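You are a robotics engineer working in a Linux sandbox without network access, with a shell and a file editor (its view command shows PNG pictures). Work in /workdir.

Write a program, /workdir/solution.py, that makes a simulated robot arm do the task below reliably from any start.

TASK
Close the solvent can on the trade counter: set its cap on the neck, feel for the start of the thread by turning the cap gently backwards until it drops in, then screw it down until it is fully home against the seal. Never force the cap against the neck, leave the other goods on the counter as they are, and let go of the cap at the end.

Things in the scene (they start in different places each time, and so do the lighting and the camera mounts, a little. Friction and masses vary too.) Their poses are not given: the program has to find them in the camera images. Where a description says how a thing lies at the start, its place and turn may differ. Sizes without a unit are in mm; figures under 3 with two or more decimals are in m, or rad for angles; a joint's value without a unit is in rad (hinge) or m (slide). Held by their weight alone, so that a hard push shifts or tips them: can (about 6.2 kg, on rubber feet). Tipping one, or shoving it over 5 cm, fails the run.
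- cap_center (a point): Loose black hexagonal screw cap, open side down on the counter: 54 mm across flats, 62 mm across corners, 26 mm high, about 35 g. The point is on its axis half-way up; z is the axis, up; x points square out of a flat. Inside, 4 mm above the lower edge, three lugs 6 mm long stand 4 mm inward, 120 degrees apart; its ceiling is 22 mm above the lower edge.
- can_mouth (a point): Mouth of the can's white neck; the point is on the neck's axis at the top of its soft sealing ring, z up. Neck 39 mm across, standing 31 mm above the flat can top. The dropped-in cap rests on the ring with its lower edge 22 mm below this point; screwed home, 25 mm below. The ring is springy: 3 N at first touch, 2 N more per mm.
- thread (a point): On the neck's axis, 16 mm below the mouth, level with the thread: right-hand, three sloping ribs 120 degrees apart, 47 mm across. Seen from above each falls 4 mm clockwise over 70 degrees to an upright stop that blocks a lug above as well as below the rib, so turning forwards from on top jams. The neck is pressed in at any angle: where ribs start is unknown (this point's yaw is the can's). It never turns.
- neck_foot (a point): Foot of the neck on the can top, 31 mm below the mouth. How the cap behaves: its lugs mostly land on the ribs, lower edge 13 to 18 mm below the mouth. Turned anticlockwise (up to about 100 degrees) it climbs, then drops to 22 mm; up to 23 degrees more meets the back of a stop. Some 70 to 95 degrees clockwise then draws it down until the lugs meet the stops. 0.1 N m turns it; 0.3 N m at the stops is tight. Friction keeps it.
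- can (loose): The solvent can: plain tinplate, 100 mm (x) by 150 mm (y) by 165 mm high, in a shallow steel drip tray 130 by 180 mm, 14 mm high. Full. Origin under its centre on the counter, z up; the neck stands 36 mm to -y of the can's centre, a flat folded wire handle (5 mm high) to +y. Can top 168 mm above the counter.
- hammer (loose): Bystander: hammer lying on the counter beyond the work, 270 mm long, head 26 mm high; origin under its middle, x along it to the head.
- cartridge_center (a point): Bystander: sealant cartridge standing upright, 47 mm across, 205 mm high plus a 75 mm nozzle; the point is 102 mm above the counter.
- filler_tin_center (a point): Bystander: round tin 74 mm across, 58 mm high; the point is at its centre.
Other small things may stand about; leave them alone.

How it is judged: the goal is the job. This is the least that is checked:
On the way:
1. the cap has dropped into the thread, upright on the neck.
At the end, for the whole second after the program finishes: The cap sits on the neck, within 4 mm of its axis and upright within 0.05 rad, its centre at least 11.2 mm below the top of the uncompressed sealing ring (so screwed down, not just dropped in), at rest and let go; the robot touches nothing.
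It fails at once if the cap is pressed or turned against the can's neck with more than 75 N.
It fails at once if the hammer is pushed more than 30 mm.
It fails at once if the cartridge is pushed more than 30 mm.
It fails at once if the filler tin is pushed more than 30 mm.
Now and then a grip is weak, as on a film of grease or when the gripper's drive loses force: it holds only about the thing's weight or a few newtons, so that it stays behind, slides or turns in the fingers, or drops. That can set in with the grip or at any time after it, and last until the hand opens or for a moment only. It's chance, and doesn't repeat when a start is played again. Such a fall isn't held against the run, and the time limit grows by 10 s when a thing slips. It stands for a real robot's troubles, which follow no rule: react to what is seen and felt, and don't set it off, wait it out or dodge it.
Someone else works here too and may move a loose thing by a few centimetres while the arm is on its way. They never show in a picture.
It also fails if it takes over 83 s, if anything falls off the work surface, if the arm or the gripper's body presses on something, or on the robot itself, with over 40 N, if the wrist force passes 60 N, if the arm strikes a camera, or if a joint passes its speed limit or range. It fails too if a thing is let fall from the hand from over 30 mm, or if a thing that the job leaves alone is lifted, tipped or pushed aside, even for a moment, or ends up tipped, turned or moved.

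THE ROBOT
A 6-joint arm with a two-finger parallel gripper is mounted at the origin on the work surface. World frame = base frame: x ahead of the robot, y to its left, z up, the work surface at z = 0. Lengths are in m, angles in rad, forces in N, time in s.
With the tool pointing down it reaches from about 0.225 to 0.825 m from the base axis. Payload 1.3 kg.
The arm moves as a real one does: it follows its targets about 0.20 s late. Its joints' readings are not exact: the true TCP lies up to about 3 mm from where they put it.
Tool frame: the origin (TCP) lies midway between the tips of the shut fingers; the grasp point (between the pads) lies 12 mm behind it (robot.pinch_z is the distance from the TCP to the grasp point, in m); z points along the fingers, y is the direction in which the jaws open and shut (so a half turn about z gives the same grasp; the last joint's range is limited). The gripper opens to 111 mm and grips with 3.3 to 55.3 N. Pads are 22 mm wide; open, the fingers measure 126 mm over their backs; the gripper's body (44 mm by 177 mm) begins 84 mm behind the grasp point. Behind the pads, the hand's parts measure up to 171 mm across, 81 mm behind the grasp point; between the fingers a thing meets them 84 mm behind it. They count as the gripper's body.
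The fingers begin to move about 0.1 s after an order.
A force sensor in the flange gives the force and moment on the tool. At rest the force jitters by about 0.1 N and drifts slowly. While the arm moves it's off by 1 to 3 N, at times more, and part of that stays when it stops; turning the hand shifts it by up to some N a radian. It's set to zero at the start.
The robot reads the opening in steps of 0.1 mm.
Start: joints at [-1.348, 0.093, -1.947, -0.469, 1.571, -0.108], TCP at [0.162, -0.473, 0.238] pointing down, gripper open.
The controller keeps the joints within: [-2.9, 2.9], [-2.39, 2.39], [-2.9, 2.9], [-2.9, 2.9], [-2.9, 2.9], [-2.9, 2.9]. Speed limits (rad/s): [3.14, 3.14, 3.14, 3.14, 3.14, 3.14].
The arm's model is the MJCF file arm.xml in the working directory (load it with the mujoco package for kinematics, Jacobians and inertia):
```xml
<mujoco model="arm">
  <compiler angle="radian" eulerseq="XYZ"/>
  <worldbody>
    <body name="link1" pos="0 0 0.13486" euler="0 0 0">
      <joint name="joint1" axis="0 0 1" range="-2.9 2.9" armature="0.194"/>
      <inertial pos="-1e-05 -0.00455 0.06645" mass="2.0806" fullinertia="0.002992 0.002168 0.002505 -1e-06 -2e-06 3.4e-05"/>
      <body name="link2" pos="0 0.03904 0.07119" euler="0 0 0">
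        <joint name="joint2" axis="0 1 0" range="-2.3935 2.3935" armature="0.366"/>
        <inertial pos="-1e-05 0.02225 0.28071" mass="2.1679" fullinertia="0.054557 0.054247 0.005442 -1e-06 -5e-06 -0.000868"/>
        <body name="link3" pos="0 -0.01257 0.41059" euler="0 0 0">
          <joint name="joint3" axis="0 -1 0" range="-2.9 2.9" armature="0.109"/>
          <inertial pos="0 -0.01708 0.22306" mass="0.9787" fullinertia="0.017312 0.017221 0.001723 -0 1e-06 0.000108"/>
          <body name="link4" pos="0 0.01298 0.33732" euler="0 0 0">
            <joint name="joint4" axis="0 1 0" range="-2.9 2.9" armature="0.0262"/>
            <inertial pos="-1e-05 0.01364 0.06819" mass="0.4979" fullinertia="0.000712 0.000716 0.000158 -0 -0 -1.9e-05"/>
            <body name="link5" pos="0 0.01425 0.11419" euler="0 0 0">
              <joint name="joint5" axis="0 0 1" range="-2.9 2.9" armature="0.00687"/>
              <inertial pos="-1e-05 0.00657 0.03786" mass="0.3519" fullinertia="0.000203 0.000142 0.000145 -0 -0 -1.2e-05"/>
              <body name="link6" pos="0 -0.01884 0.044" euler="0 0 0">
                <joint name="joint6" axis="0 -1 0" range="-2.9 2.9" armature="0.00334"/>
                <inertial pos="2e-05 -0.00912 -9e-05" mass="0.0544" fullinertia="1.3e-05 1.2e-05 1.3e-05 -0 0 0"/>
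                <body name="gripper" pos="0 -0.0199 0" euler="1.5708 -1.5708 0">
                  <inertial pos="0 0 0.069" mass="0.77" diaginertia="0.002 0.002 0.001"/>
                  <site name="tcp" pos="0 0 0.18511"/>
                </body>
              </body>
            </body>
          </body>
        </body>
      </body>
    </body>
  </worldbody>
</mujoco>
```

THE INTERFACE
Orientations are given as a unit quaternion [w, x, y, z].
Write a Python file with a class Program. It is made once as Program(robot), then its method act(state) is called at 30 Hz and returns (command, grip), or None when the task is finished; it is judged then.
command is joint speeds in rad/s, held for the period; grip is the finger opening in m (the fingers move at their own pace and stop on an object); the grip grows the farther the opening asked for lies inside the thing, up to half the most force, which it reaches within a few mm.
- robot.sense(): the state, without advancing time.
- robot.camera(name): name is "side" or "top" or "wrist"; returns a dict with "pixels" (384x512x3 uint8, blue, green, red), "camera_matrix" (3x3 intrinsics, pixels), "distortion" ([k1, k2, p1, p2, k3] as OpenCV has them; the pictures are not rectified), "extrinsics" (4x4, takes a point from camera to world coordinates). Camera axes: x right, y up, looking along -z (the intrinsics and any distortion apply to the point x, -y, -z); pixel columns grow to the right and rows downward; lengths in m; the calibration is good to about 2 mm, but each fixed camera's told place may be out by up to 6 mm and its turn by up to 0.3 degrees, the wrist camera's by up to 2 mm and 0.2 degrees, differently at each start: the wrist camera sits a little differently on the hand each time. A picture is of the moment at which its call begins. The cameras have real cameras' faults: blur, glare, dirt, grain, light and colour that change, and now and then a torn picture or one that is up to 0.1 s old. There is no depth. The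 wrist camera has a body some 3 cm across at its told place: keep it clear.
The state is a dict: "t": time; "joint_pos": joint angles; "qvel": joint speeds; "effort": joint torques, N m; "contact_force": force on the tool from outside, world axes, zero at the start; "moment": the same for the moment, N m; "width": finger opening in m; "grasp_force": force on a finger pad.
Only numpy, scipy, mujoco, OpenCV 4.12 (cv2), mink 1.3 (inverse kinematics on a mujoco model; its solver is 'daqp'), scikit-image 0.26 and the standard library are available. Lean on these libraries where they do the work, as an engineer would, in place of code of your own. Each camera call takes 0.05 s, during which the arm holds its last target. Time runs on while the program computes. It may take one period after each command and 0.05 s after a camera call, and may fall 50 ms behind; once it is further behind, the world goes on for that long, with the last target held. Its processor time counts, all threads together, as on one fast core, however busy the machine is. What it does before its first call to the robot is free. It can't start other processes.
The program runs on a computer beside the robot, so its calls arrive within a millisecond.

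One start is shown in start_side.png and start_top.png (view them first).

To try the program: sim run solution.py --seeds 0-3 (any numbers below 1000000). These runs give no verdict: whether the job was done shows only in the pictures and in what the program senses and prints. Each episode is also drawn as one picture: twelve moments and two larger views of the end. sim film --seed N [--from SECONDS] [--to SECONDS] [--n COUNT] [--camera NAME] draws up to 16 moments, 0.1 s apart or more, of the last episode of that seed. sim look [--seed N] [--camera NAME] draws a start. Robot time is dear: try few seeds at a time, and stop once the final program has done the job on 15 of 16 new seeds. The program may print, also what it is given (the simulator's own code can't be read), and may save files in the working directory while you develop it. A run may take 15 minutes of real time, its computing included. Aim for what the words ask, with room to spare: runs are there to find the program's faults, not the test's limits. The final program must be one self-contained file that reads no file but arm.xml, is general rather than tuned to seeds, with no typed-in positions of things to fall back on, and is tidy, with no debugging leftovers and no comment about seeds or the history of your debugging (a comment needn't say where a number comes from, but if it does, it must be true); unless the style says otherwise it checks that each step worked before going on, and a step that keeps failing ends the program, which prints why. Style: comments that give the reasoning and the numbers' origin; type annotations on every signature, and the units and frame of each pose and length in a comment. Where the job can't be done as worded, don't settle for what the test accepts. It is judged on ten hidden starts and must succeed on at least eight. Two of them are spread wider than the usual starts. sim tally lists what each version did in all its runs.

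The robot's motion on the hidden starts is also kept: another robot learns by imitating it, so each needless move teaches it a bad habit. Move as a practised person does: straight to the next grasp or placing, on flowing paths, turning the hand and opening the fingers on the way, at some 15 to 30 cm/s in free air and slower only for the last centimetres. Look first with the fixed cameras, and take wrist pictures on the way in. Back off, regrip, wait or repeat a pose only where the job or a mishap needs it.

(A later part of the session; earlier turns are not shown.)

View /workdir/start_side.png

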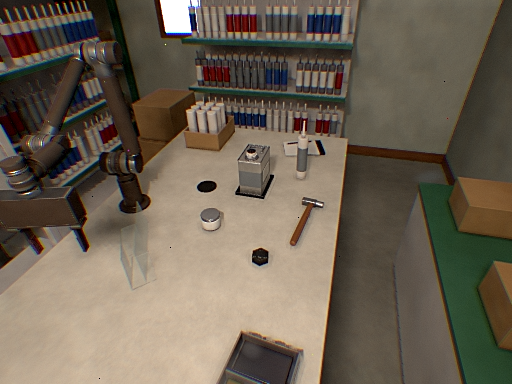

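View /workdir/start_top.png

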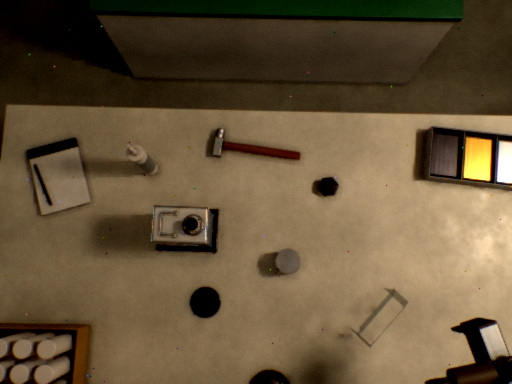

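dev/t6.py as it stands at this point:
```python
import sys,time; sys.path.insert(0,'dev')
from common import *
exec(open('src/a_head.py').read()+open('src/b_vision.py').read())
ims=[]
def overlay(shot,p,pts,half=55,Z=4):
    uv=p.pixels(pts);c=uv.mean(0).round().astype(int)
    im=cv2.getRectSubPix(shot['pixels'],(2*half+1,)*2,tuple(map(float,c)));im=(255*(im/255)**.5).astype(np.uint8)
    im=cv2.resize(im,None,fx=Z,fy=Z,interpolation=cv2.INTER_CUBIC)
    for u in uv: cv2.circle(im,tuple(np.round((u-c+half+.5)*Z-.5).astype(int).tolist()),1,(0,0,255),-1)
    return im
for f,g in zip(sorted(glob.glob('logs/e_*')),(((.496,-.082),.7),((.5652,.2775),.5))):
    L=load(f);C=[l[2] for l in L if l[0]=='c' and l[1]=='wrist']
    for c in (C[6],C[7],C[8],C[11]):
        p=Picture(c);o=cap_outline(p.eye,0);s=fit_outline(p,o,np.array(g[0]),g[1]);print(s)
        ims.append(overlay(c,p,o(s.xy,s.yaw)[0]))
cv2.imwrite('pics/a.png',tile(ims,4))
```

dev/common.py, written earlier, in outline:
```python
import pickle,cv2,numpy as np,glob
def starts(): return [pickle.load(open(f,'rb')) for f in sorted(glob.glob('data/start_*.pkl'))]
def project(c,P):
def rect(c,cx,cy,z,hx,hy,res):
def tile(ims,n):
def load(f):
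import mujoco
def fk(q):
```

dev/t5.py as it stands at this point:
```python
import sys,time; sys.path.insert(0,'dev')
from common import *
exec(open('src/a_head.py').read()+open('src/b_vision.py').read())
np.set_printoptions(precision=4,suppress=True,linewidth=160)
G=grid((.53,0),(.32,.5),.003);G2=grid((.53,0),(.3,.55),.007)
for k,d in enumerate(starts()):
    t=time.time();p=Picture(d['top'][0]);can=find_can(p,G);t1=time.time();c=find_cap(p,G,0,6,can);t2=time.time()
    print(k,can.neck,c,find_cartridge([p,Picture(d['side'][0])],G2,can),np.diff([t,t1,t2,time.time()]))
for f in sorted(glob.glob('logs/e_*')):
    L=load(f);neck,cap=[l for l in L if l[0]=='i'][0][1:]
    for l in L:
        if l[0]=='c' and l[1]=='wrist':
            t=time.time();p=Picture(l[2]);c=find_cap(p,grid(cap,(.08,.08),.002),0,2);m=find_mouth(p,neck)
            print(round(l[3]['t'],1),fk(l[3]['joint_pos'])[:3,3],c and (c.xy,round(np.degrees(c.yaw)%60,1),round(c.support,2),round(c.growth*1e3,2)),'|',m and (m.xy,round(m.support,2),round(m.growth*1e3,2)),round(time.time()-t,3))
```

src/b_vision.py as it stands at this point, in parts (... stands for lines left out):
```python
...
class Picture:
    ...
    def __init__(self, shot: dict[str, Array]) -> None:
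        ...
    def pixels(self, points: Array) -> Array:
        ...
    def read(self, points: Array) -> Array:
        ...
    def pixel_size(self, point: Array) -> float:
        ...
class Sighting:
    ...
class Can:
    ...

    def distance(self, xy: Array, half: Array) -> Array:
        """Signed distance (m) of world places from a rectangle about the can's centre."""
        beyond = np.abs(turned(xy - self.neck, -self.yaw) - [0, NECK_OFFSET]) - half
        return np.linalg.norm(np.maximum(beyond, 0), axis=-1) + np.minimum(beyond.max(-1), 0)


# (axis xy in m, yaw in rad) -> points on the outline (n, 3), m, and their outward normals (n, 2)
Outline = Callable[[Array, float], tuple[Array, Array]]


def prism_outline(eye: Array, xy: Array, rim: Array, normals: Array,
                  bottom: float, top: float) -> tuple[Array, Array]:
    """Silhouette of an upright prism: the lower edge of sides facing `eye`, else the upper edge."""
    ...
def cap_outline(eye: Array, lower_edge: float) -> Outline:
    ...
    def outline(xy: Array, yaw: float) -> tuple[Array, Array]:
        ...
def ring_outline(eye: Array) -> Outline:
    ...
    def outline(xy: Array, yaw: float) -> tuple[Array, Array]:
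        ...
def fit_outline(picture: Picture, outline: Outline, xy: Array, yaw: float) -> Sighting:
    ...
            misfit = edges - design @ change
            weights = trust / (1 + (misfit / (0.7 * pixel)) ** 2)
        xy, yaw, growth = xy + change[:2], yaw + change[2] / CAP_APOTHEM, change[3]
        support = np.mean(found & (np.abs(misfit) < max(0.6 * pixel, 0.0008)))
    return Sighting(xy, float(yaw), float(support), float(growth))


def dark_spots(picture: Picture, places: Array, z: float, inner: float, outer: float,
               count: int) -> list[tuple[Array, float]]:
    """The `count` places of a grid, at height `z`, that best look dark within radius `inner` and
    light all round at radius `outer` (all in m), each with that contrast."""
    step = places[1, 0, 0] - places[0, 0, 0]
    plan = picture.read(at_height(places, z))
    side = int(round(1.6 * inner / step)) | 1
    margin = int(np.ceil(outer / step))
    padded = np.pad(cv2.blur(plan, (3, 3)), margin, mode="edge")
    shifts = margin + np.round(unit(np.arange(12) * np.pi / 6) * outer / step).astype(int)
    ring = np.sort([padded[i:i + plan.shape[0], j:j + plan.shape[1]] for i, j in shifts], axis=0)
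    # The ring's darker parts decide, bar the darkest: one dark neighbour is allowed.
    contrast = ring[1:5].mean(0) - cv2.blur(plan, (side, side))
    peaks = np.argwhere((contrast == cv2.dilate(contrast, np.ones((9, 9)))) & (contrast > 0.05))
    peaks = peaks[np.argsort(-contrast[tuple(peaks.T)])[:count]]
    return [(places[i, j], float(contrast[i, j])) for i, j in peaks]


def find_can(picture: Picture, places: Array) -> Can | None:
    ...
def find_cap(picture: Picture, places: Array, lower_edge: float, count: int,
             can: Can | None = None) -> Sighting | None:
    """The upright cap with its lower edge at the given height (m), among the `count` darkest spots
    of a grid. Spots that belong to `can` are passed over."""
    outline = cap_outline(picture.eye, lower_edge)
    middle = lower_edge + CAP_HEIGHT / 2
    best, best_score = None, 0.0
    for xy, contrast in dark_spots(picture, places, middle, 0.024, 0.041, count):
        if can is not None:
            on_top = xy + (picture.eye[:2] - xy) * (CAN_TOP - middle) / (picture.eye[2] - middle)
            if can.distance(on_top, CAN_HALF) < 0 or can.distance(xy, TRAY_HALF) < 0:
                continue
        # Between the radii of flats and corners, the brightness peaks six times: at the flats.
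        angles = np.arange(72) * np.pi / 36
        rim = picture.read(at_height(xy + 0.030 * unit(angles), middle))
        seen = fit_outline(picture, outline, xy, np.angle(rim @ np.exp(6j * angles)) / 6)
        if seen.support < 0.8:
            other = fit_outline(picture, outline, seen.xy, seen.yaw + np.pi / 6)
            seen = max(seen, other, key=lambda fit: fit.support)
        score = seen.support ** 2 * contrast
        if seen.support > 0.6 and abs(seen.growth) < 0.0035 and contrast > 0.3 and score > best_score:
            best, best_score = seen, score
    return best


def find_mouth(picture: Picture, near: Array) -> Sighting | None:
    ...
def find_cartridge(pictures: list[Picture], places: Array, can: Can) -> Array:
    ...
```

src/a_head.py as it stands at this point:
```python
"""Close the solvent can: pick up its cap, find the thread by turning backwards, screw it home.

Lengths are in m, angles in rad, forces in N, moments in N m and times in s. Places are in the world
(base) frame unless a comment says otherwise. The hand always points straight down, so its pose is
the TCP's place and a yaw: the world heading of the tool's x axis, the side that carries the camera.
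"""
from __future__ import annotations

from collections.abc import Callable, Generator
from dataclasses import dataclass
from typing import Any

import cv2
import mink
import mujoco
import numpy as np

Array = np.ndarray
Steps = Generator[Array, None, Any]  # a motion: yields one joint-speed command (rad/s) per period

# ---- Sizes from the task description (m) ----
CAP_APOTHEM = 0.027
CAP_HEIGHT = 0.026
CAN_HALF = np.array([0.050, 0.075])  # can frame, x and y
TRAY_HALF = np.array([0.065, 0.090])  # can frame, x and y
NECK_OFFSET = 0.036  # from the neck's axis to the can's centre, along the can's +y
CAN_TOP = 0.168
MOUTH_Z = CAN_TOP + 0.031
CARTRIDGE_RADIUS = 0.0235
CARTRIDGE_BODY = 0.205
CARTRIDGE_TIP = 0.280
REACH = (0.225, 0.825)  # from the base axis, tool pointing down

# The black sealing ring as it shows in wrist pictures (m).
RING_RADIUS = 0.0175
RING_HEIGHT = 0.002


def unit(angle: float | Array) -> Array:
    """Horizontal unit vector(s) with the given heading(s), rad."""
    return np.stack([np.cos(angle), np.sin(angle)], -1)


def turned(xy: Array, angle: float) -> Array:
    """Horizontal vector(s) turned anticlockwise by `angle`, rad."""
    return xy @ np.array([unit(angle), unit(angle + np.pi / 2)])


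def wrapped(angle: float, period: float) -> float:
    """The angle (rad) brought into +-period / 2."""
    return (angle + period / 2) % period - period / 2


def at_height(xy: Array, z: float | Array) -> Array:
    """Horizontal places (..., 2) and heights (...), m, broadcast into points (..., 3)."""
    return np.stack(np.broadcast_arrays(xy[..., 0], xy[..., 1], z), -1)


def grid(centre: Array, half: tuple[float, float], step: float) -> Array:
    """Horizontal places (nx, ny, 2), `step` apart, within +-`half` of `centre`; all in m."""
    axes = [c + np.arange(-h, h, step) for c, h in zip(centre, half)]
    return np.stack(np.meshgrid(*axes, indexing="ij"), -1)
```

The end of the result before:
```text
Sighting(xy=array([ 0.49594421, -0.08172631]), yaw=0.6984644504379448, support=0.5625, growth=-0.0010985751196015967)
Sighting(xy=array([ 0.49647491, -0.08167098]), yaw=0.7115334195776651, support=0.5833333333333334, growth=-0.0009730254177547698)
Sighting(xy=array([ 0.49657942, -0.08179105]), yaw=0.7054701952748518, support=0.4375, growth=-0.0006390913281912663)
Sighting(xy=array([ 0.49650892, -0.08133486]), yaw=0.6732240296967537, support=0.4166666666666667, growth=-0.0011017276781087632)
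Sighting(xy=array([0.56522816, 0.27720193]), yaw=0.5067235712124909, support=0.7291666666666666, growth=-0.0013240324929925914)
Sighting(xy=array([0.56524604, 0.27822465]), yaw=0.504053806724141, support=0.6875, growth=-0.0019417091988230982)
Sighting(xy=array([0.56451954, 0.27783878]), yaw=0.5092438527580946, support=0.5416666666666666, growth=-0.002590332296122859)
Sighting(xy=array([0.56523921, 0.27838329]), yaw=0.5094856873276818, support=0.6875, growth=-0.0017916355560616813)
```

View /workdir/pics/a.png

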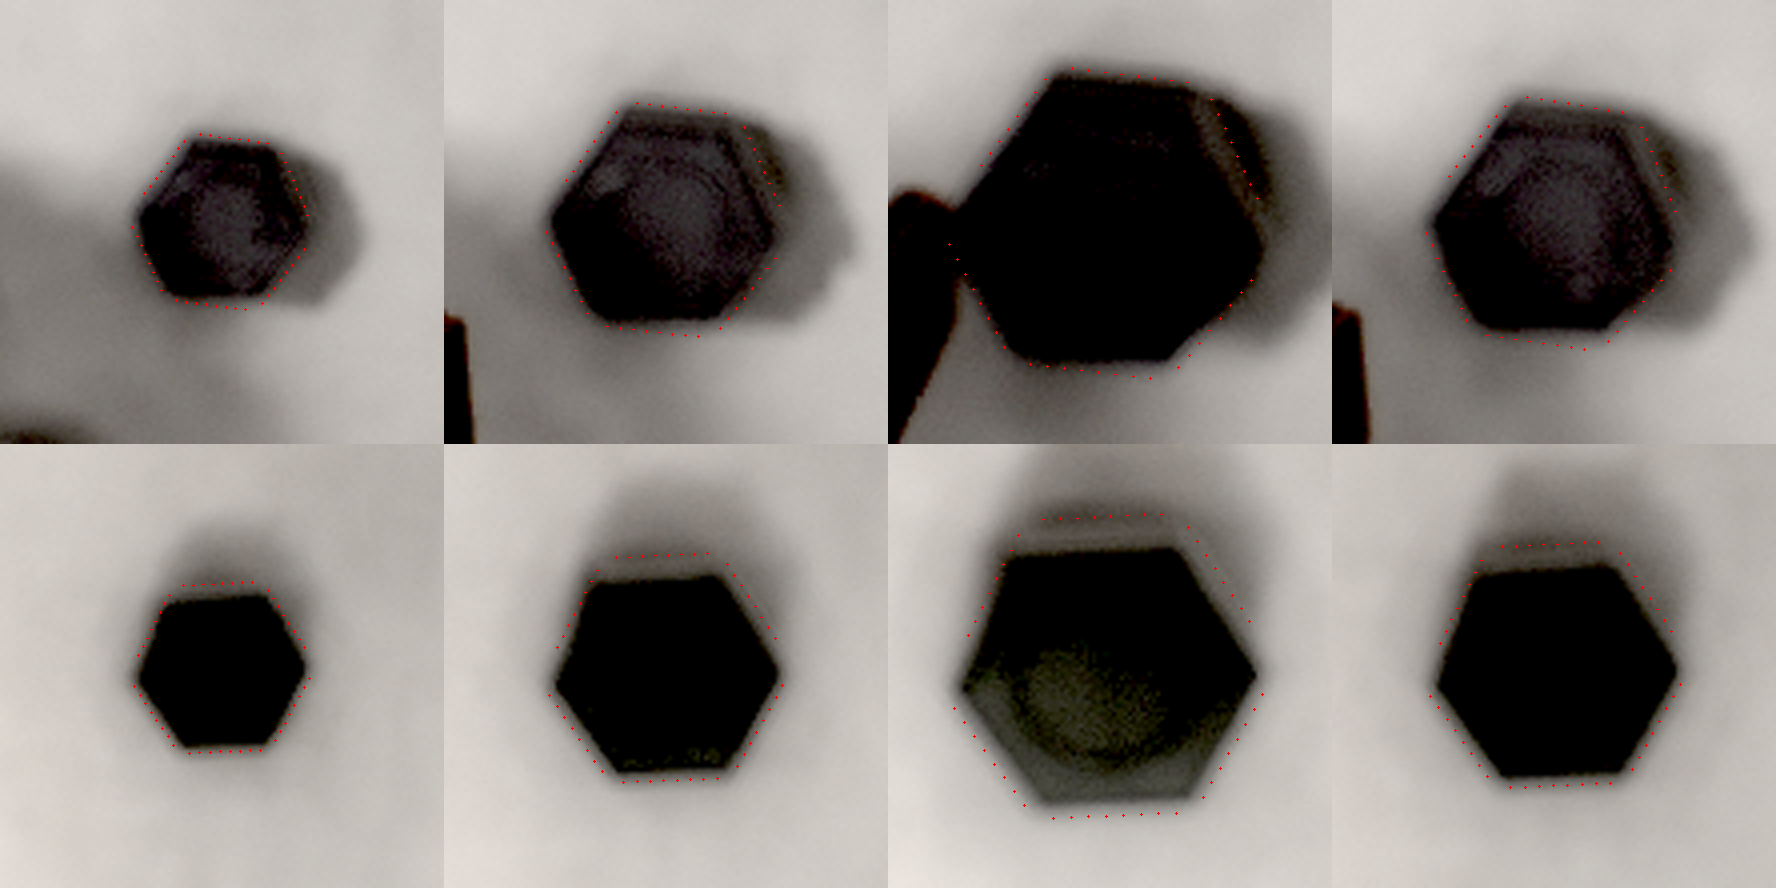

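```bash
cd /workdir; python - <<'E'
s=open('src/b_vision.py').read()
a=s.index('# (axis xy in m');b=s.index('def dark_spots')
s=s[:a]+'''# (axis xy in m, yaw in rad) -> points on the outline (n, 3), m; their outward normals (n, 2);
# and how much farther out (n), m, each edge may show instead.
Outline = Callable[[Array, float], tuple[Array, Array, Array]]


def cap_outline(eye: Array, lower_edge: float) -> Outline:
    """The top of the upright cap whose lower edge is at the given height (m), seen from `eye`.

    The sides are glossy. One that faces the camera either mirrors the counter or looks black, and
    then the dark outline runs along its lower edge.
    """
    def outline(xy: Array, yaw: float) -> tuple[Array, Array, Array]:
        heading = np.repeat(yaw + np.arange(6) * np.pi / 3, 8)
        along = np.tile(np.linspace(-0.012, 0.012, 8), 6)  # a side is 31 mm; corners are blurred
        normals = unit(heading)
        rim = xy + CAP_APOTHEM * normals + along[:, None] * unit(heading + np.pi / 2)
        skirt = np.sum((eye[:2] - rim) * normals, -1) * CAP_HEIGHT / (eye[2] - lower_edge)
        return at_height(rim, lower_edge + CAP_HEIGHT), normals, np.maximum(skirt, 0)
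    return outline


def ring_outline(eye: Array) -> Outline:
    """The black sealing ring seen from `eye`: its lower edge on the near side, else its upper."""
    def outline(xy: Array, yaw: float) -> tuple[Array, Array, Array]:
        normals = unit(np.arange(48) * np.pi / 24)
        rim = xy + RING_RADIUS * normals
        facing = np.sum((eye[:2] - rim) * normals, -1) > 0
        return at_height(rim, MOUTH_Z - RING_HEIGHT * facing), normals, np.zeros(len(rim))
    return outline


def find_edges(picture: Picture, points: Array, normals: Array, inward: float, outward: Array,
               pixel: float) -> tuple[Array, Array]:
    """Offset (m) and strength of the strongest dark-to-light edge along each point's normal, from
    `inward` inside the point to `outward` outside it (m); `pixel` is a pixel's width there, m."""
    step, window = pixel / 2, 4
    offsets = step * np.arange(-int(inward / step) - window - 1, int(outward.max() / step) + window + 2)
    shade = picture.read(points[:, None] + offsets[:, None] * at_height(normals, 0.0)[:, None])
    offsets = offsets[1:-1]
    slopes = shade[:, 2:] - shade[:, :-2]
    allowed = (offsets <= outward[:, None])[:, window:-window]
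    peak = (slopes[:, window:-window] * allowed).argmax(1) + window
    rows, near = np.arange(len(points))[:, None], peak[:, None] + np.arange(-window, window + 1)
    # The logarithm drags a blurred edge towards its dark side, so place it by plain brightness.
    rise = np.maximum(np.exp(shade[:, 2:]) - np.exp(shade[:, :-2]), 1e-3)[rows, near] ** 2
    return np.sum(rise * offsets[near], 1) / rise.sum(1), slopes[rows[:, 0], peak]


def fit_outline(picture: Picture, outline: Outline, xy: Array, yaw: float) -> Sighting:
    """Pull an outline onto the dark-to-light edges near it, from a guess good to about 6 mm."""
    pixel = picture.pixel_size(outline(xy, yaw)[0].mean(0))
    growth, support = 0.0, 0.0
    for reach in (0.009, 0.005, 0.003, 0.002):
        reach = max(reach, 2 * pixel)
        points, normals, skirt = outline(xy, yaw)
        edges, strength = find_edges(picture, points, normals, reach, reach + skirt, pixel)
        found = strength > 0.05

        # Each edge's offset is linear in a shift, a turn (as arc length at the rim) and a growth.
        arms = points[:, :2] - xy
        turning = (arms[:, 0] * normals[:, 1] - arms[:, 1] * normals[:, 0]) / CAP_APOTHEM
        design = np.c_[normals, turning, np.ones(len(points))]
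        damping = np.diag([0.01, 0.01, 0.01, 3.0])
        trust = found * np.minimum(strength, 0.25) / 0.25 * np.where(skirt > pixel, 0.4, 1.0)
        weights, wanted = trust * np.where(skirt > pixel, 0.1, 1.0), edges - skirt / 2
        for _ in range(6):  # reweighted least squares: shadows and fingers give stray edges
            weighted = design.T * weights
            change = np.linalg.solve(weighted @ design + damping, weighted @ wanted)
            wanted = edges - skirt * (edges - design @ change > skirt / 2)
            misfit = wanted - design @ change
            weights = trust / (1 + (misfit / (0.7 * pixel)) ** 2)
        xy, yaw, growth = xy + change[:2], yaw + change[2] / CAP_APOTHEM, change[3]
        support = np.mean(found & (np.abs(misfit) < max(0.6 * pixel, 0.0008)))
    return Sighting(xy, float(yaw), float(support), float(growth))


'''+s[b:]
s=s.replace("middle = lower_edge + CAP_HEIGHT / 2","top = lower_edge + CAP_HEIGHT").replace("middle","top")
open('src/b_vision.py','w').write(s)
E
python dev/t6.py; python dev/t5.py | cut -c1-170
```

View /workdir/pics/a.png

```text
Sighting(xy=array([ 0.4961293 , -0.08148581]), yaw=0.6861948330790832, support=0.75, growth=-0.00014727006186180072)
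Sighting(xy=array([ 0.49693521, -0.08142834]), yaw=0.7237770092077873, support=0.7291666666666666, growth=-0.0002514803285219117)
Sighting(xy=array([ 0.49707992, -0.08115363]), yaw=0.7067609101188473, support=0.5416666666666666, growth=-9.140207297114569e-05)
Sighting(xy=array([ 0.49685186, -0.08162456]), yaw=0.6957873611309979, support=0.6666666666666666, growth=-0.00028402893945435694)
Sighting(xy=array([0.56540265, 0.27748415]), yaw=0.5316204328962348, support=0.9791666666666666, growth=-0.00012295378085168653)
Sighting(xy=array([0.56588048, 0.27818595]), yaw=0.5201612258725058, support=0.9166666666666666, growth=-0.0006843441867415659)
Sighting(xy=array([0.56570463, 0.27842794]), yaw=0.5211300127167515, support=0.9583333333333334, growth=-0.001029795517354539)
Sighting(xy=array([0.56595047, 0.2783845 ]), yaw=0.5263280196719244, support=0.9583333333333334, growth=-0.0005395972900245806)
0 [0.531 0.211] Sighting(xy=array([ 0.5607, -0.1454]), yaw=0.4082084028611293, support=0.875, growth=0.003268262625655049) [0.636 0.381] [0.0387 0.0338 0.0678]
1 [ 0.645 -0.152] Sighting(xy=array([0.527 , 0.1628]), yaw=0.17896097131341526, support=1.0, growth=0.0004136340221305962) [0.622 0.332] [0.035  0.0263 0.0562]
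2 [0.555 0.172] Sighting(xy=array([ 0.7127, -0.04  ]), yaw=-0.4422717208484402, support=0.9583333333333334, growth=0.0010169716692730593) [0.615 0.374] [0.0347 0.0333 0.0
3 [0.534 0.082] Sighting(xy=array([ 0.5145, -0.1072]), yaw=0.6836661861543684, support=1.0, growth=0.0014208186235616894) [0.65  0.374] [0.037  0.0395 0.0539]
4 [ 0.507 -0.224] Sighting(xy=array([0.4854, 0.2892]), yaw=-0.2772140293635383, support=0.9583333333333334, growth=0.0003034218745616352) [0.629 0.416] [0.0334 0.0242 0.0
5 [ 0.429 -0.164] Sighting(xy=array([0.5616, 0.2795]), yaw=0.48152876529644534, support=0.9791666666666666, growth=0.0012566638690247075) [0.685 0.374] [0.0356 0.0258 0.0
6 [ 0.531 -0.167] Sighting(xy=array([0.4286, 0.2411]), yaw=0.14995309412995364, support=1.0, growth=0.002005965912066881) [0.678 0.374] [0.0344 0.025  0.0559]
7 [0.525 0.166] Sighting(xy=array([ 0.5741, -0.1113]), yaw=-0.30092211795773444, support=0.9791666666666666, growth=0.0007148276845433119) [0.629 0.353] [0.035  0.0337 0.
8 [ 0.51 -0.2 ] Sighting(xy=array([0.6146, 0.1673]), yaw=-0.27616832493663007, support=0.875, growth=0.0007874426574020659) [0.65  0.423] [0.0353 0.0339 0.056 ]
9 [ 0.519 -0.182] Sighting(xy=array([0.4802, 0.1827]), yaw=0.33782232674415474, support=0.9166666666666666, growth=0.0018912105333635954) [0.608 0.353] [0.0338 0.0255 0.0
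10 [ 0.507 -0.266] Sighting(xy=array([0.5142, 0.1723]), yaw=-0.3838878117904833, support=1.0, growth=0.0007084791726470707) [0.671 0.388] [0.0354 0.0256 0.0568]
11 [0.363 0.235] Sighting(xy=array([ 0.5198, -0.1301]), yaw=-0.007706192416629022, support=1.0, growth=0.0006131330763436132) [0.608 0.367] [0.0342 0.0332 0.0556]
12 [ 0.411 -0.11 ] Sighting(xy=array([0.5331, 0.3004]), yaw=-0.08513787360869655, support=0.9583333333333334, growth=0.0011775443878847636) [0.587 0.395] [0.0344 0.0174 0
13 [ 0.519 -0.179] Sighting(xy=array([0.5863, 0.3134]), yaw=0.3573958053441442, support=0.8958333333333334, growth=0.0014257556844819866) [0.643 0.381] [0.0346 0.034  0.0
14 [ 0.441 -0.068] Sighting(xy=array([0.4664, 0.2536]), yaw=-0.05759358780305859, support=1.0, growth=0.0008415815556188673) [0.629 0.402] [0.0335 0.0313 0.0552]
15 [0.459 0.214] Sighting(xy=array([ 0.5001, -0.201 ]), yaw=0.46402939298790924, support=0.8958333333333334, growth=0.0011396950839696449) [0.538 0.374] [0.0343 0.0349 0.
1.9 [ 0.1626 -0.471   0.2714] None | None 0.023
2.4 [ 0.2037 -0.4305  0.2704] None | None 0.022
3.0 [ 0.2916 -0.3424  0.2709] None | None 0.013
3.5 [ 0.3945 -0.2291  0.2698] (array([ 0.5083, -0.1046]), np.float64(40.4), 0.79, -0.28) | None 0.02
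4.1 [ 0.476  -0.1423  0.2708] (array([ 0.4957, -0.0819]), np.float64(40.4), 0.62, 0.24) | None 0.02
4.6 [ 0.5104 -0.1131  0.2704] (array([ 0.4964, -0.0818]), np.float64(40.4), 0.62, -0.25) | None 0.02
6.2 [ 0.513  -0.1112  0.2706] (array([ 0.4962, -0.0814]), np.float64(39.2), 0.77, -0.11) | None 0.02
7.8 [ 0.515  -0.1119  0.1606] (array([ 0.4971, -0.0816]), np.float64(42.7), 0.81, -0.11) | None 0.029
9.3 [ 0.5161 -0.1122  0.08  ] None | None 0.023
9.6 [ 0.516  -0.1122  0.0799] (array([ 0.4971, -0.0812]), np.float64(40.4), 0.6, -0.09) | None 0.022
9.9 [ 0.5123 -0.111   0.0913] (array([ 0.4968, -0.0813]), np.float64(39.2), 0.71, 0.0) | None 0.022
10.2 [ 0.5128 -0.1111  0.1398] (array([ 0.497 , -0.0816]), np.float64(40.3), 0.62, -0.33) | None 0.025
10.6 [ 0.5126 -0.1111  0.2058] (array([ 0.4971, -0.0814]), np.float64(40.4), 0.69, -0.62) | None 0.021
10.9 [ 0.5119 -0.1108  0.2606] (array([ 0.4962, -0.0815]), np.float64(40.4), 0.71, -0.26) | None 0.021
13.1 [0.4705 0.071  0.2801] (array([ 0.4981, -0.083 ]), np.float64(43.7), 0.71, 0.3) | (array([0.5298, 0.0802]), 0.92, -0.12) 0.019
15.2 [0.5006 0.0763 0.2503] (array([ 0.4981, -0.0836]), np.float64(44.9), 0.75, 0.63) | (array([0.5302, 0.08  ]), 0.83, 0.07) 0.027
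17.2 [0.5403 0.0823 0.2408] (array([ 0.4989, -0.084 ]), np.float64(41.9), 0.83, 0.21) | (array([0.5304, 0.0797]), 0.92, 0.3) 0.019
20.5 [0.5403 0.0823 0.2407] None | (array([0.5321, 0.0803]), 0.85, 0.2) 0.027
1.9 [ 0.1623 -0.4696  0.2741] None | None 0.005
2.4 [ 0.2109 -0.3855  0.2712] None | None 0.011
3.0 [ 0.3144 -0.2009  0.271 ] None | (array([ 0.426 , -0.1654]), 0.79, -0.46) 0.012
3.5 [0.4306 0.0276 0.2701] None | None 0.019
4.1 [0.5228 0.2069 0.2728] (array([0.5642, 0.2765]), np.float64(29.9), 1.0, -0.35) | None 0.009
4.6 [0.5596 0.2793 0.2726] (array([0.5654, 0.2773]), np.float64(29.7), 0.92, -0.44) | None 0.009
6.2 [0.5659 0.2815 0.2718] (array([0.5654, 0.2775]), np.float64(30.5), 0.98, -0.12) | None 0.009
7.8 [0.5678 0.2823 0.162 ] (array([0.5659, 0.2782]), np.float64(29.9), 0.94, -0.68) | None 0.018
9.3 [0.5689 0.2827 0.0815] (array([0.5657, 0.2785]), np.float64(29.9), 0.96, -1.04) | None 0.018
9.6 [0.5688 0.2827 0.0814] (array([0.5657, 0.2784]), np.float64(30.1), 0.96, -1.02) | None 0.018
9.9 [0.5651 0.2808 0.0906] (array([0.5656, 0.2784]), np.float64(30.6), 0.96, -1.0) | None 0.017
10.2 [0.5663 0.2812 0.1412] (array([0.5659, 0.2784]), np.float64(30.2), 0.94, -0.52) | None 0.018
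10.6 [0.5662 0.2811 0.2076] (array([0.5657, 0.2778]), np.float64(30.1), 0.9, -0.36) | None 0.009
10.9 [0.5655 0.2809 0.2626] (array([0.5654, 0.2776]), np.float64(30.2), 0.94, -0.24) | None 0.009
13.1 [ 0.3664 -0.141   0.2804] None | (array([ 0.4271, -0.1655]), 1.0, -0.38) 0.012
15.2 [ 0.3949 -0.1517  0.2494] None | (array([ 0.4274, -0.1657]), 1.0, -0.21) 0.012
17.2 [ 0.4324 -0.1661  0.2398] None | (array([ 0.4282, -0.1663]), 1.0, -0.14) 0.012
20.5 [ 0.4324 -0.1661  0.2398] None | (array([ 0.4288, -0.1651]), 0.98, -0.05) 0.012
```

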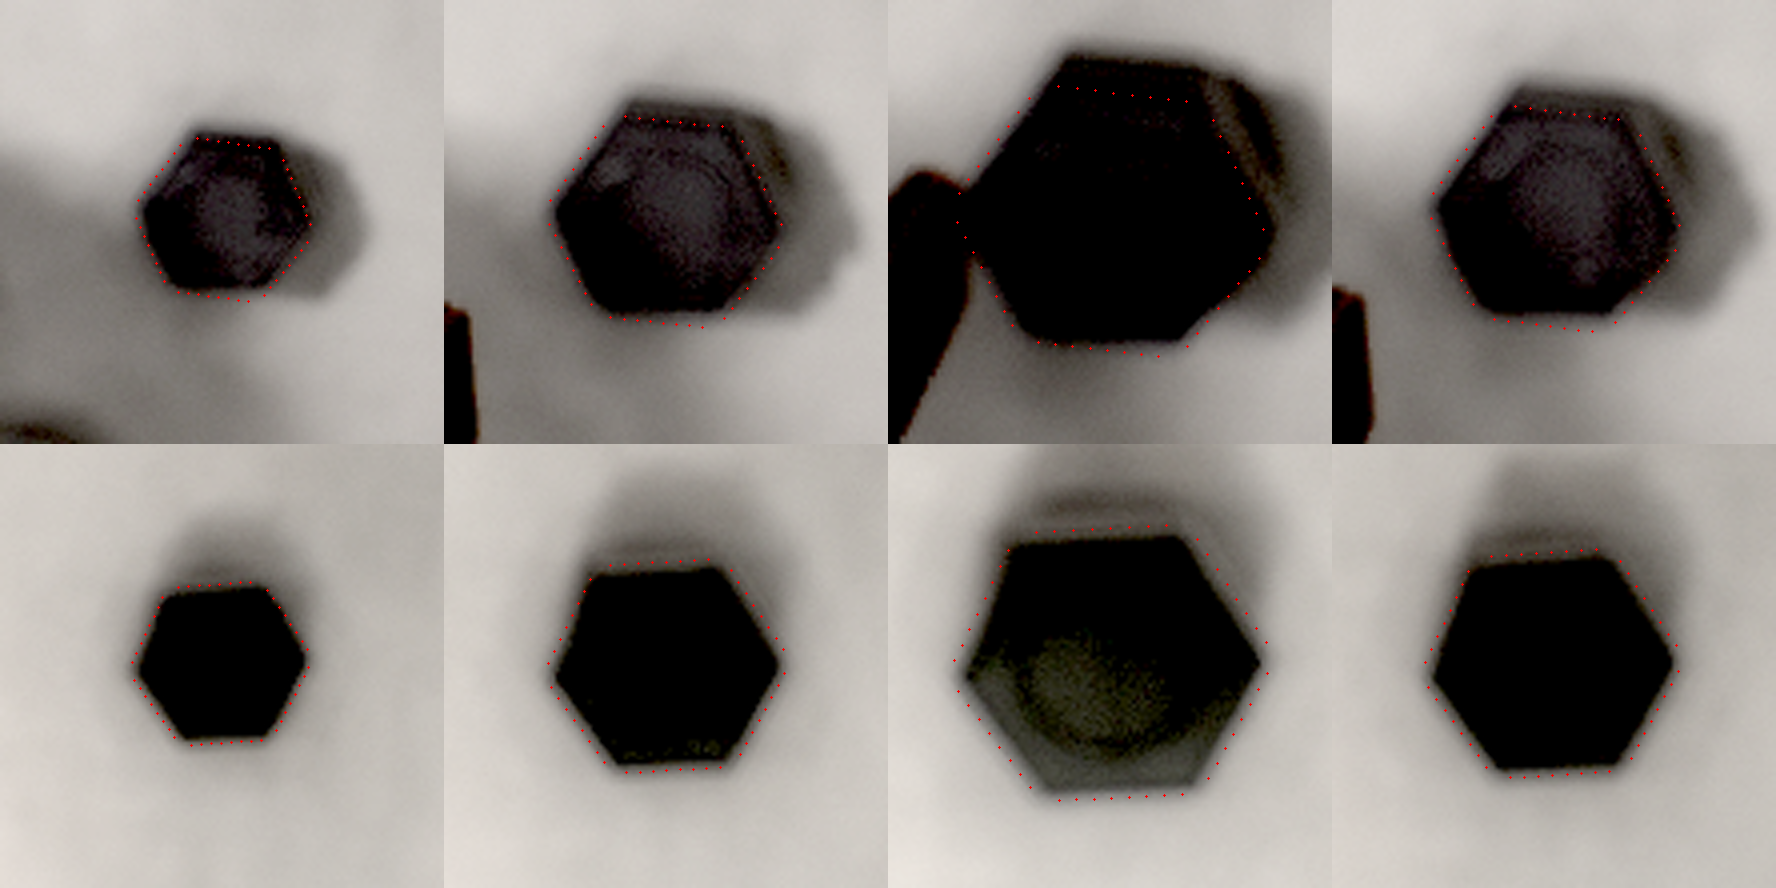

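```bash
cd /workdir; cat > dev/t7.py <<'E'
import sys,time; sys.path.insert(0,'dev')
from common import *
ims=[]
for f,g,I in zip(sorted(glob.glob('logs/e_*')),((.497,-.082),(.5655,.278)),((4,7,8,10,14,15,16,17),(4,7,8,10))):
    L=load(f);C=[l[2] for l in L if l[0]=='c' and l[1]=='wrist']
    for i in I:
        ims.append((255*(rect(C[i],*g,.026,.05,.05,.00025)/255)**.6).astype(np.uint8))
cv2.imwrite('pics/a.png',tile(ims,4))
E
python dev/t7.py
```

View /workdir/pics/a.png

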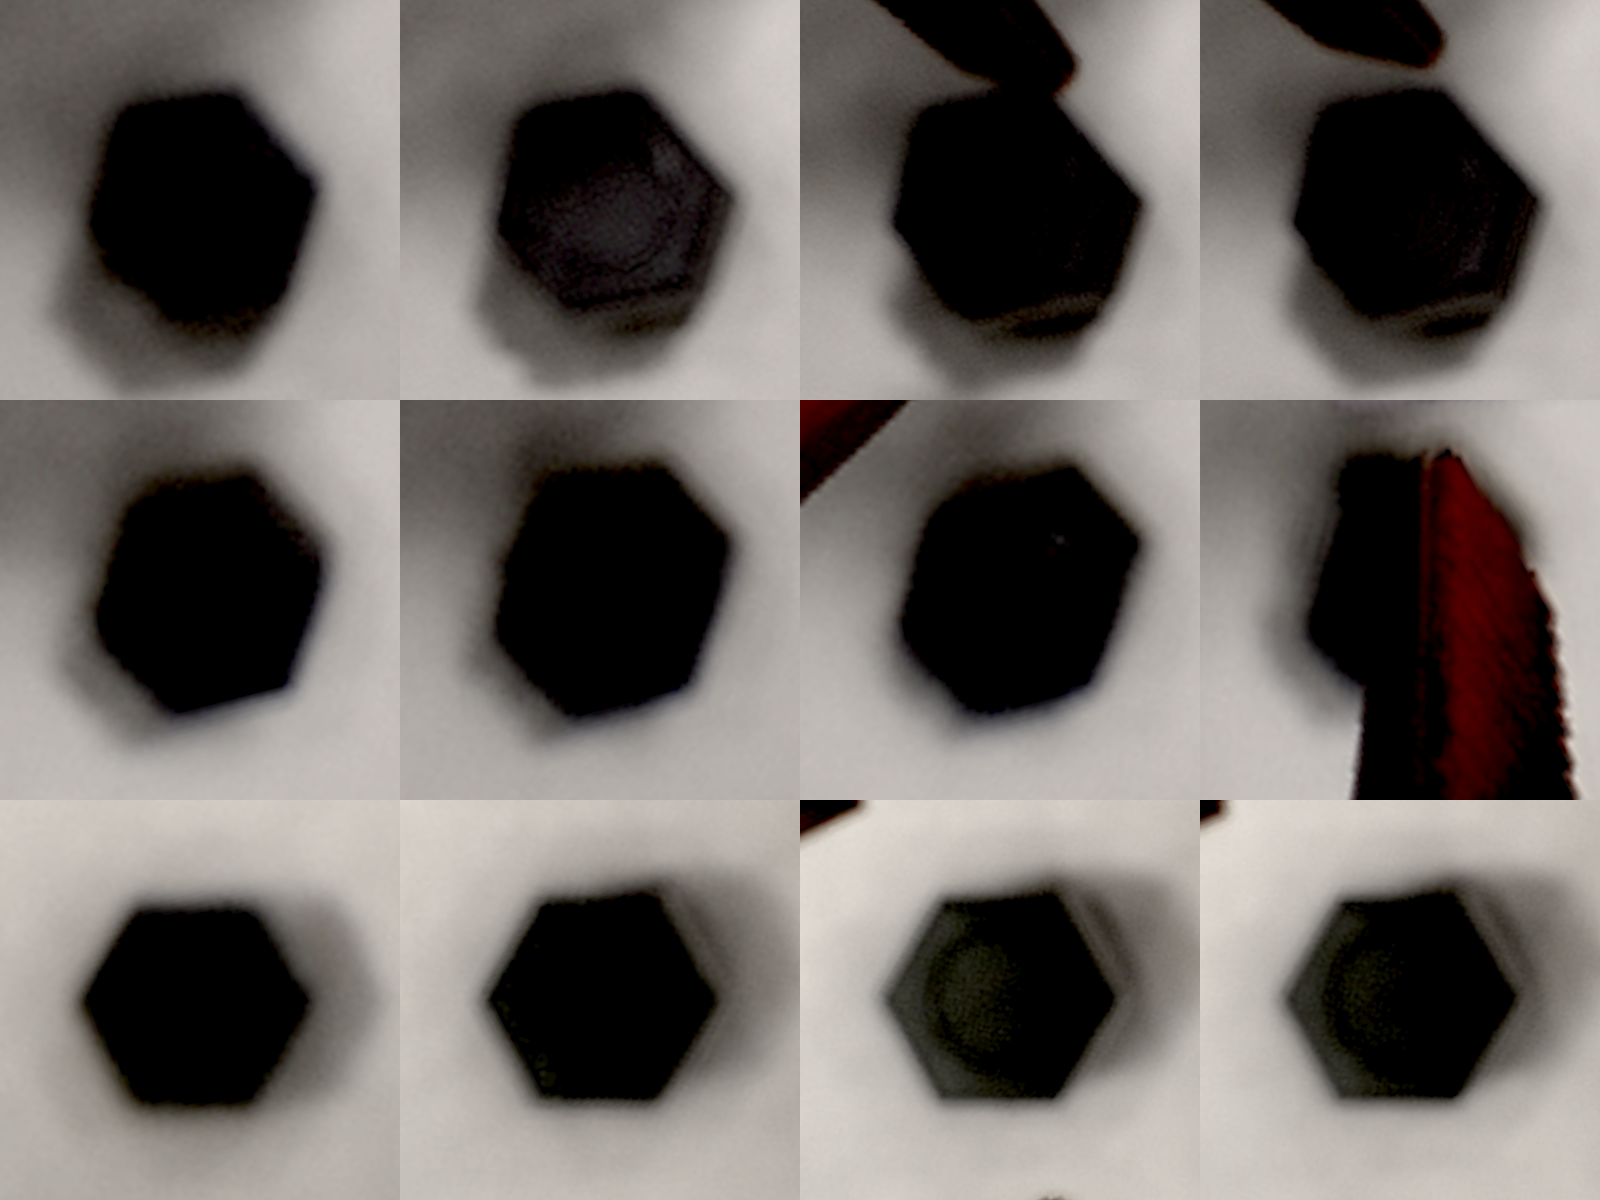

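```bash
cd /workdir; sed -i 's/seen.support > 0.6 and abs(seen.growth) < 0.0035/seen.support > 0.5 and abs(seen.growth) < 1.5 * picture.pixel_size(at_height(xy, top)) + 0.0005/' src/b_vision.py
cat > src/c_motion.py <<'E'
# ----------------------------------------------------------------------------------- planning
def hand_clearance(tcp: Array, yaw: Array, can: Can, cartridge: Array) -> float:
    """Least gap (m) between the hand and the two tall things, over TCP places (n, 3) and yaws (n)."""
    # The hand as upright columns. Tool frame, m: x, y, height of the underside above the TCP, radius.
    columns = np.array([[0, y, 0.090, 0.026] for y in np.linspace(-0.072, 0.072, 7)]  # body
                       + [[0, y, -GRASP_HEIGHT, 0.014] for y in (-0.040, 0.040)]  # fingers
                       + [[0, 0, -GRASP_HEIGHT, 0.031],  # a held cap
                          [0.081, -0.007, 0.140, 0.025], [0.045, 0, 0.140, 0.025]])  # camera, its mount
    xy = tcp[:, None, :2] + (columns[:, 0, None] * unit(yaw)[:, None]
                             + columns[:, 1, None] * unit(yaw + np.pi / 2)[:, None])
    underside = tcp[:, None, 2] + columns[:, 2]
    to_cartridge = np.linalg.norm(xy - cartridge, axis=-1)
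    things = [(can.distance(xy, TRAY_HALF), 0.014),
              (can.distance(xy, CAN_HALF), CAN_TOP + 0.005),
              (np.linalg.norm(xy - can.neck, axis=-1) - 0.024, MOUTH_Z),
              (to_cartridge - CARTRIDGE_RADIUS - 0.005, CARTRIDGE_BODY),
              (to_cartridge - 0.012, CARTRIDGE_TIP)]
    return float(min(np.maximum(beside - columns[:, 3], underside - top).min() for beside, top in things))


def finger_clutter(picture: Picture, xy: Array, yaw: float) -> float:
    """Spread of log brightness where the open fingers would meet the counter, on either side of a
    cap at `xy` (m). Bare counter is even; a hammer or a tin is not."""
    patch = grid(np.array([0.0, 0.048]), (0.016, 0.010), 0.004)
    return float(max(np.ptp(picture.read(at_height(xy + turned(side * patch, yaw), 0.015)))
                     for side in (-1, 1)))


def rounded(corners: list[Array], cuts: list[tuple[float, float]]) -> Array:
    """Points (n, 3) along a polyline whose inner corners are replaced by parabolas; each starts and
    ends at the distances (m) that its pair in `cuts` gives before and after the corner."""
    u = np.linspace(0, 1, 25)[:, None]
    pieces = [corners[0][None]]
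    for corner, following, (before, after) in zip(corners[1:], corners[2:], cuts):
        ends = []
        for other, cut in ((pieces[-1][-1], before), (following, after)):
            ends.append(corner + (other - corner) * min(1.0, cut / (np.linalg.norm(other - corner) + 1e-9)))
        pieces.append(pieces[-1][-1] + u * (ends[0] - pieces[-1][-1]))
        pieces.append((1 - u) ** 2 * ends[0] + 2 * u * (1 - u) * corner + u ** 2 * ends[1])
    pieces.append(pieces[-1][-1] + u * (corners[-1] - pieces[-1][-1]))
    points = np.vstack(pieces)
    # A straight line between two places at the sides could pass too near the base.
    points[:, :2] *= np.maximum(1, (REACH[0] + 0.03) / np.linalg.norm(points[:, :2], axis=1))[:, None]
    return points


class Route:
    """A TCP path (world, m), with the hand turning smoothly over a stretch of it."""

    def __init__(self, points: Array, yaws: tuple[float, float], straight: tuple[float, float]) -> None:
        """`yaws`: at start and end, rad. `straight`: lengths (m) without turning at start and end."""
        self.points = points
        self.along = np.r_[0, np.cumsum(np.linalg.norm(np.diff(points, axis=0), axis=1) + 1e-9)]
        self.length = self.along[-1]
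        first, last = (min(part, 0.3 * self.length) for part in straight)
        u = np.clip((self.along - first) / (self.length - first - last), 0, 1)
        self.yaws = yaws[0] + (yaws[1] - yaws[0]) * u * u * (3 - 2 * u)

    def pose(self, travelled: float) -> Array:
        """x, y, z (m) and yaw (rad) after the given length of path, m."""
        return np.array([np.interp(travelled, self.along, column) for column in (*self.points.T, self.yaws)])


# ------------------------------------------------------------------------------------- moving
class Arm:
    """Turns hand poses into joint speeds, and joint readings into hand poses.

    A pose is x, y, z of the TCP (world, m) and the yaw (rad). With the tool pointing down the yaw is
    joint 1 less joint 6, so it counts whole turns.
    """

    def __init__(self) -> None:
        model = mujoco.MjModel.from_xml_path("arm.xml")
        self.reading = mink.Configuration(model)
        # The controller adds up the speeds from the stated start, not from the first reading,
        # which has sagged by 1 cm.
        self.aim = mink.Configuration(model, START_JOINTS.copy())
        self.task = mink.FrameTask("tcp", "site", position_cost=1.0, orientation_cost=0.3)
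        self.limits = [mink.ConfigurationLimit(model, min_distance_from_limits=0.02)]
        self.target = self.pose_at(START_JOINTS)

    def pose_at(self, joints: Array) -> Array:
        """The hand's pose (m, rad) at the given joint angles, rad."""
        self.reading.update(joints)
        frame = self.reading.get_transform_frame_to_world("tcp", "site")
        x_axis, count = frame.rotation().as_matrix()[:, 0], joints[0] - joints[5]
        return np.r_[frame.translation(), count + wrapped(np.arctan2(x_axis[1], x_axis[0]) - count, 2 * np.pi)]

    def command(self, pose: Array) -> Array:
        """Joint speeds (rad/s) that bring the target to `pose` (m, rad) in one period."""
        before = self.aim.q
        turn = mink.SO3.from_z_radians(pose[3]) @ mink.SO3.from_x_radians(np.pi)
        self.task.set_target(mink.SE3.from_rotation_and_translation(turn, pose[:3]))
        for _ in range(2):
            step = mink.solve_ik(self.aim, [self.task], PERIOD, "daqp", damping=1e-6, limits=self.limits)
            self.aim.integrate_inplace(step, PERIOD)
        speeds = (self.aim.q - before) / PERIOD
        speeds /= max(1.0, np.abs(speeds).max() / JOINT_SPEED)
        self.aim.update(before + speeds * PERIOD)
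        self.target = np.array(pose)
        return speeds

    def turn_left(self, direction: float) -> float:
        """How far (rad) the hand can still turn anticlockwise (+1) or clockwise (-1)."""
        return WRIST_RANGE + direction * self.aim.q[5]


class ForceSensor:
    """The flange sensor with its offsets taken out. A wrench is force (N) and moment (N m), world axes."""

    def __init__(self) -> None:
        self.history: list[tuple[float, Array]] = []  # yaw (rad) and raw wrench while nothing touches
        self.gain = np.zeros((2, 6))  # offset per cosine and sine of the yaw
        self.zero = np.zeros(6)

    def note_free(self, yaw: float, raw: Array) -> None:
        """Record a raw wrench taken in free air at the given yaw, rad."""
        self.history.append((yaw, raw))

    def tare(self) -> None:
        """Zero on the latest free readings.

        The sideways offsets turn with the hand, by up to 4 N a radian. That part is fitted to all
        free readings, so that it can be taken out while the cap is turned.
        """
        yaws, raw = (np.array(column) for column in zip(*self.history))
        phase = np.exp(1j * yaws) - np.exp(1j * yaws).mean()
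        for axis in (0, 3):
            turning = np.vdot(phase, raw[:, axis] + 1j * raw[:, axis + 1]) / (np.vdot(phase, phase).real + 1)
            self.gain[:, axis:axis + 2] = [[turning.real, turning.imag], [-turning.imag, turning.real]]
        self.zero = (raw - unit(yaws) @ self.gain)[-10:].mean(0)

    def wrench(self, yaw: float, raw: Array) -> Array:
        """The wrench from contact, given the yaw (rad) and the raw wrench."""
        return raw - unit(yaw) @ self.gain - self.zero


E
python - <<'E'
s=open('src/a_head.py').read()
s=s.replace('''# The black sealing ring as''','''# ---- The robot ----
PERIOD = 1 / 30
START_JOINTS = np.array([-1.348, 0.093, -1.947, -0.469, 1.571, -0.108])
JOINT_SPEED = 2.4  # rad/s, three quarters of the limit
WRIST_RANGE = 2.85  # rad, just inside joint 6's range

GRASP_HEIGHT = 0.006
# The black sealing ring as''')
open('src/a_head.py','w').write(s)
E
cat > src/d_task.py <<'E'
class Program:
    def __init__(self, robot):
        self.robot=robot; self.arm=Arm(); self.sensor=ForceSensor(); self.grip=.111; self.plan=self.run()
    def act(self,state):
        self.state=state; self.pose=self.arm.pose_at(state['joint_pos'])
        self.raw=np.r_[state['contact_force'],state['moment']]
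        c=next(self.plan,None)
        return None if c is None else (c,self.grip)
    def travel(self,route,look,end_speed=.02,tail=.03):
        s=v=0.;shift=np.zeros(4);rate=np.zeros(4);want=np.zeros(4);k=0
        while s<route.length:
            rem=route.length-s;k+=1
            if look and k%5==0:
                w=look(rem)
                if w is not None: want=w
            v=min(.3,v+.8*PERIOD,end_speed+1.6*rem)
            s+=v*PERIOD
            rate+=(49*(want-shift)-14*rate)*PERIOD;shift+=rate*PERIOD
            self.sensor.note_free(self.pose[3],self.raw)
            yield self.arm.command(route.pose(s)+shift)
    def hold(self,n):
        for _ in range(n): yield self.arm.command(self.arm.target)
    def run(self):
        top=Picture(self.robot.camera('top'));G=grid((.53,0),(.32,.5),.003)
        can=find_can(top,G);cap=find_cap(top,G,0,6,can)
        self.grip=.078
        out=np.arctan2(*cap.xy[::-1]);yaw=out+wrapped(cap.yaw+np.pi/2-out,np.pi/3)
        p0=self.arm.target;seen=[]
        def look(rem):
            if rem>.4: return None
            p=Picture(self.robot.camera('wrist'));c=find_cap(p,grid(cap.xy,(.08,.08),.002),0,2)
            if c is None or rem<.02: return None
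            seen.append([*(c.xy-cap.xy),0,wrapped(c.yaw-cap.yaw,np.pi/3)]);return np.median(seen[-3:],0)
        yield from self.travel(Route(rounded([p0[:3],at_height(cap.xy,.24),at_height(cap.xy,GRASP_HEIGHT)],[(.1,.14)]),(p0[3],yaw),(0,.2)),look)
        yield from self.hold(4);self.grip=.04
        yield from self.hold(20)
        h=self.pose[2];print('grasp',self.state['width'],self.state['grasp_force'],h)
        p0=self.arm.target;out=np.arctan2(*can.neck[::-1])
        yaw=out+np.clip(wrapped(np.arctan2(*(can.neck-p0[:2])[::-1])-out,2*np.pi),-.6,.6)
        H=MOUTH_Z+.035+h;M=[];O=[]
        def look2(rem):
            pose=self.arm.pose_at(self.robot.sense()['joint_pos']);p=Picture(self.robot.camera('wrist'))
            c=fit_outline(p,cap_outline(p.eye,pose[2]-h),pose[:2],pose[3]+np.pi/2)
            o=turned(c.xy-pose[:2],-pose[3]);O.append(o)
            m=find_mouth(p,can.neck)
            if m: M.append(m.xy)
            if M: return np.r_[np.median(M[-5:],0)-turned(np.median(O,0),yaw)-can.neck,0,0]
        pts=rounded([p0[:3],at_height(p0[:2],H),at_height(can.neck-.07*unit(yaw),H),at_height(can.neck,H),at_height(can.neck,MOUTH_Z+h+.004)],[(.08,.05),(.08,.04),(.025,.02)])
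        yield from self.travel(Route(pts,(p0[3],yaw),(.1,.08)),look2,.008)
        off=np.median(O,0);print('off',off,np.std(O,0),'M',np.round(M,4).tolist())
        self.sensor.tare()
        W=lambda:self.sensor.wrench(self.pose[3],self.raw)
        def move(vz,w):
            t=self.arm.target.copy();ax=t[:2]+turned(off,t[3]);t[3]+=w*PERIOD;t[:2]=ax-turned(off,t[3]);t[2]+=vz*PERIOD
            return self.arm.command(t)
        while W()[2]<3 and self.pose[2]>MOUTH_Z+h-.03: yield move(-.008,0)
        print('contact',self.state['t'],self.pose[2]-h-MOUTH_Z)
        yield from self.hold(15)
        vz=lambda want:np.clip((W()[2]-want)*.0007,-.008,.01)
        for _ in range(20): yield move(vz(5),0)
        y0=self.pose[3]
        while self.pose[3]<y0+2.1 and W()[5]>-.2 and np.linalg.norm(W()[:3])<30: yield move(vz(5),.3)
        print('back',self.state['t'],np.degrees(self.pose[3]-y0),self.pose[2]-h-MOUTH_Z,W())
        y0=self.pose[3]
        for _ in range(60): yield move(vz(5),0)
        while self.pose[3]>y0-2.4 and W()[5]<.35 and np.linalg.norm(W()[:3])<30: yield move(vz(5),-.4)
        print('fwd',self.state['t'],np.degrees(self.pose[3]-y0),self.pose[2]-h-MOUTH_Z,W())
        yield from self.hold(15);self.grip=.078;yield from self.hold(15);self.robot.camera('wrist')
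        p0=self.arm.target
        yield from self.travel(Route(rounded([p0[:3],p0[:3]+[0,0,.06]],[]),(p0[3],p0[3]),(0,0)),None);yield from self.hold(10);self.robot.camera('wrist')
E
cat > dev/logger.py <<'E'

import pickle as _pk, time as _tm
_Base=Program
class _Rob:
    def __init__(s,r,log): s.r=r;s.log=log;s.pinch_z=r.pinch_z
    def sense(s): return s.r.sense()
    def camera(s,n):
        a=s.r.sense();c=s.r.camera(n);s.log('c',n,c,a);return c
class Program(_Base):
    def __init__(s,r):
        s._n=f'logs/r_{_tm.time():.3f}.pkl';s._f=open(s._n,'wb');print(s._n)
        super().__init__(_Rob(r,s._log))
    def _log(s,*a): _pk.dump(a,s._f);s._f.flush()
    def act(s,st):
        o=super().act(st)
        if o is not None: s._log('s',st,o[0],s.arm.aim.q.copy(),s.arm.target.copy(),s.sensor.wrench(s.pose[3],s.raw),o[1],s.pose.copy())
        return o
E
cat > dev/build.sh <<'E'
cat src/[a-d]_*.py > solution.py; cat solution.py dev/logger.py > dev/logged.py
E
cat > dev/pl.py <<'E'
import sys; sys.path.insert(0,'dev')
from common import *
L=load(sys.argv[1]);t0=float(sys.argv[2]);t1=float(sys.argv[3]) if len(sys.argv)>3 else 1e3
S=[l for l in L if l[0]=='s' and t0<=l[1]['t']<=t1]
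t=np.array([s[1]['t'] for s in S]);g=lambda k:np.array([s[1][k] for s in S]);T=np.array([s[4] for s in S]);W=np.array([s[5] for s in S]);P=np.array([s[7] for s in S])
plot(t,[('z',np.c_[P[:,2],T[:,2]]*1e3),('xy meas / target',np.c_[P[:,:2]-P[-1,:2],T[:,:2]-P[-1,:2]]*1e3),('yaw',np.degrees(np.c_[P[:,3],T[:,3]])),('Fxy',W[:,:2]),('Fz',W[:,2]),('Mxy',W[:,3:5]),('Mz',W[:,5]),('width, grasp force',np.c_[g('width')*1e3,g('grasp_force')]),('speed',np.linalg.norm(np.gradient(P[:,:3],t,axis=0),axis=1))],sys.argv[4] if len(sys.argv)>4 else 'pics/a.png',H=140)
E
sh dev/build.sh; sim run dev/logged.py --seeds 4-5
```

```text
seed 4: ran (32.7 s)
  peaks (forces smoothed over 0.04 s; joint_speed as a share of its limit): {'wrist_N': 12.61, 'joint_speed': 0.45}
  printed:
    logs/r_1799223091.701.pkl
    grasp 0.053899999999999997 27.64788419008255 0.0062280530637517095
    off [-9.95104945e-06 -5.21962287e-04] [6.64377431e-04 9.22557818e-05] M [[0.4293, -0.1642], [0.4286, -0.1646], [0.428, -0.165], [0.4275, -0.1651], [0.4273, -0.1651], [0.4274, -0.1654]]
    contact 14.2333 -0.013648959567026692
    back 22.0333 110.56834070087041 -0.015981765394017494 [ 1.86635317 -0.64998933  2.71302179 -0.22323473 -0.27952968 -0.21454627]
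    fwd 28.8333 -100.20363305694448 -0.018127964037027433 [-0.54774415 -1.56876038  4.36619954 -0.32472613  0.06915312  0.44521106]
seed 5: ran (30.13 s)
  peaks (forces smoothed over 0.04 s; joint_speed as a share of its limit): {'wrist_N': 11.42, 'joint_speed': 0.71}
  printed:
    logs/r_1799223091.679.pkl
    grasp 0.053899999999999997 27.632317766547203 0.006262305646903499
    off [-0.00030441 -0.00135504] [0.00099279 0.00162172] M [[0.5036, -0.2258]]
    contact 14.5667 -0.015698304799107998
    back 19.4667 60.43952801689943 -0.01665686192221244 [ 2.45973278 -1.63460605  0.09694952 -0.35218923 -0.55839783 -0.21513237]
    fwd 26.2667 -99.65905140136665 -0.018188345971932446 [-2.34970129  0.08678012  5.34480743  0.07123028  0.49771725  0.40299078]
seed 4 drawn, picture: /workdir/pics/film_20_4.png
seed 5 drawn, picture: /workdir/pics/film_20_5.png
2 run
```

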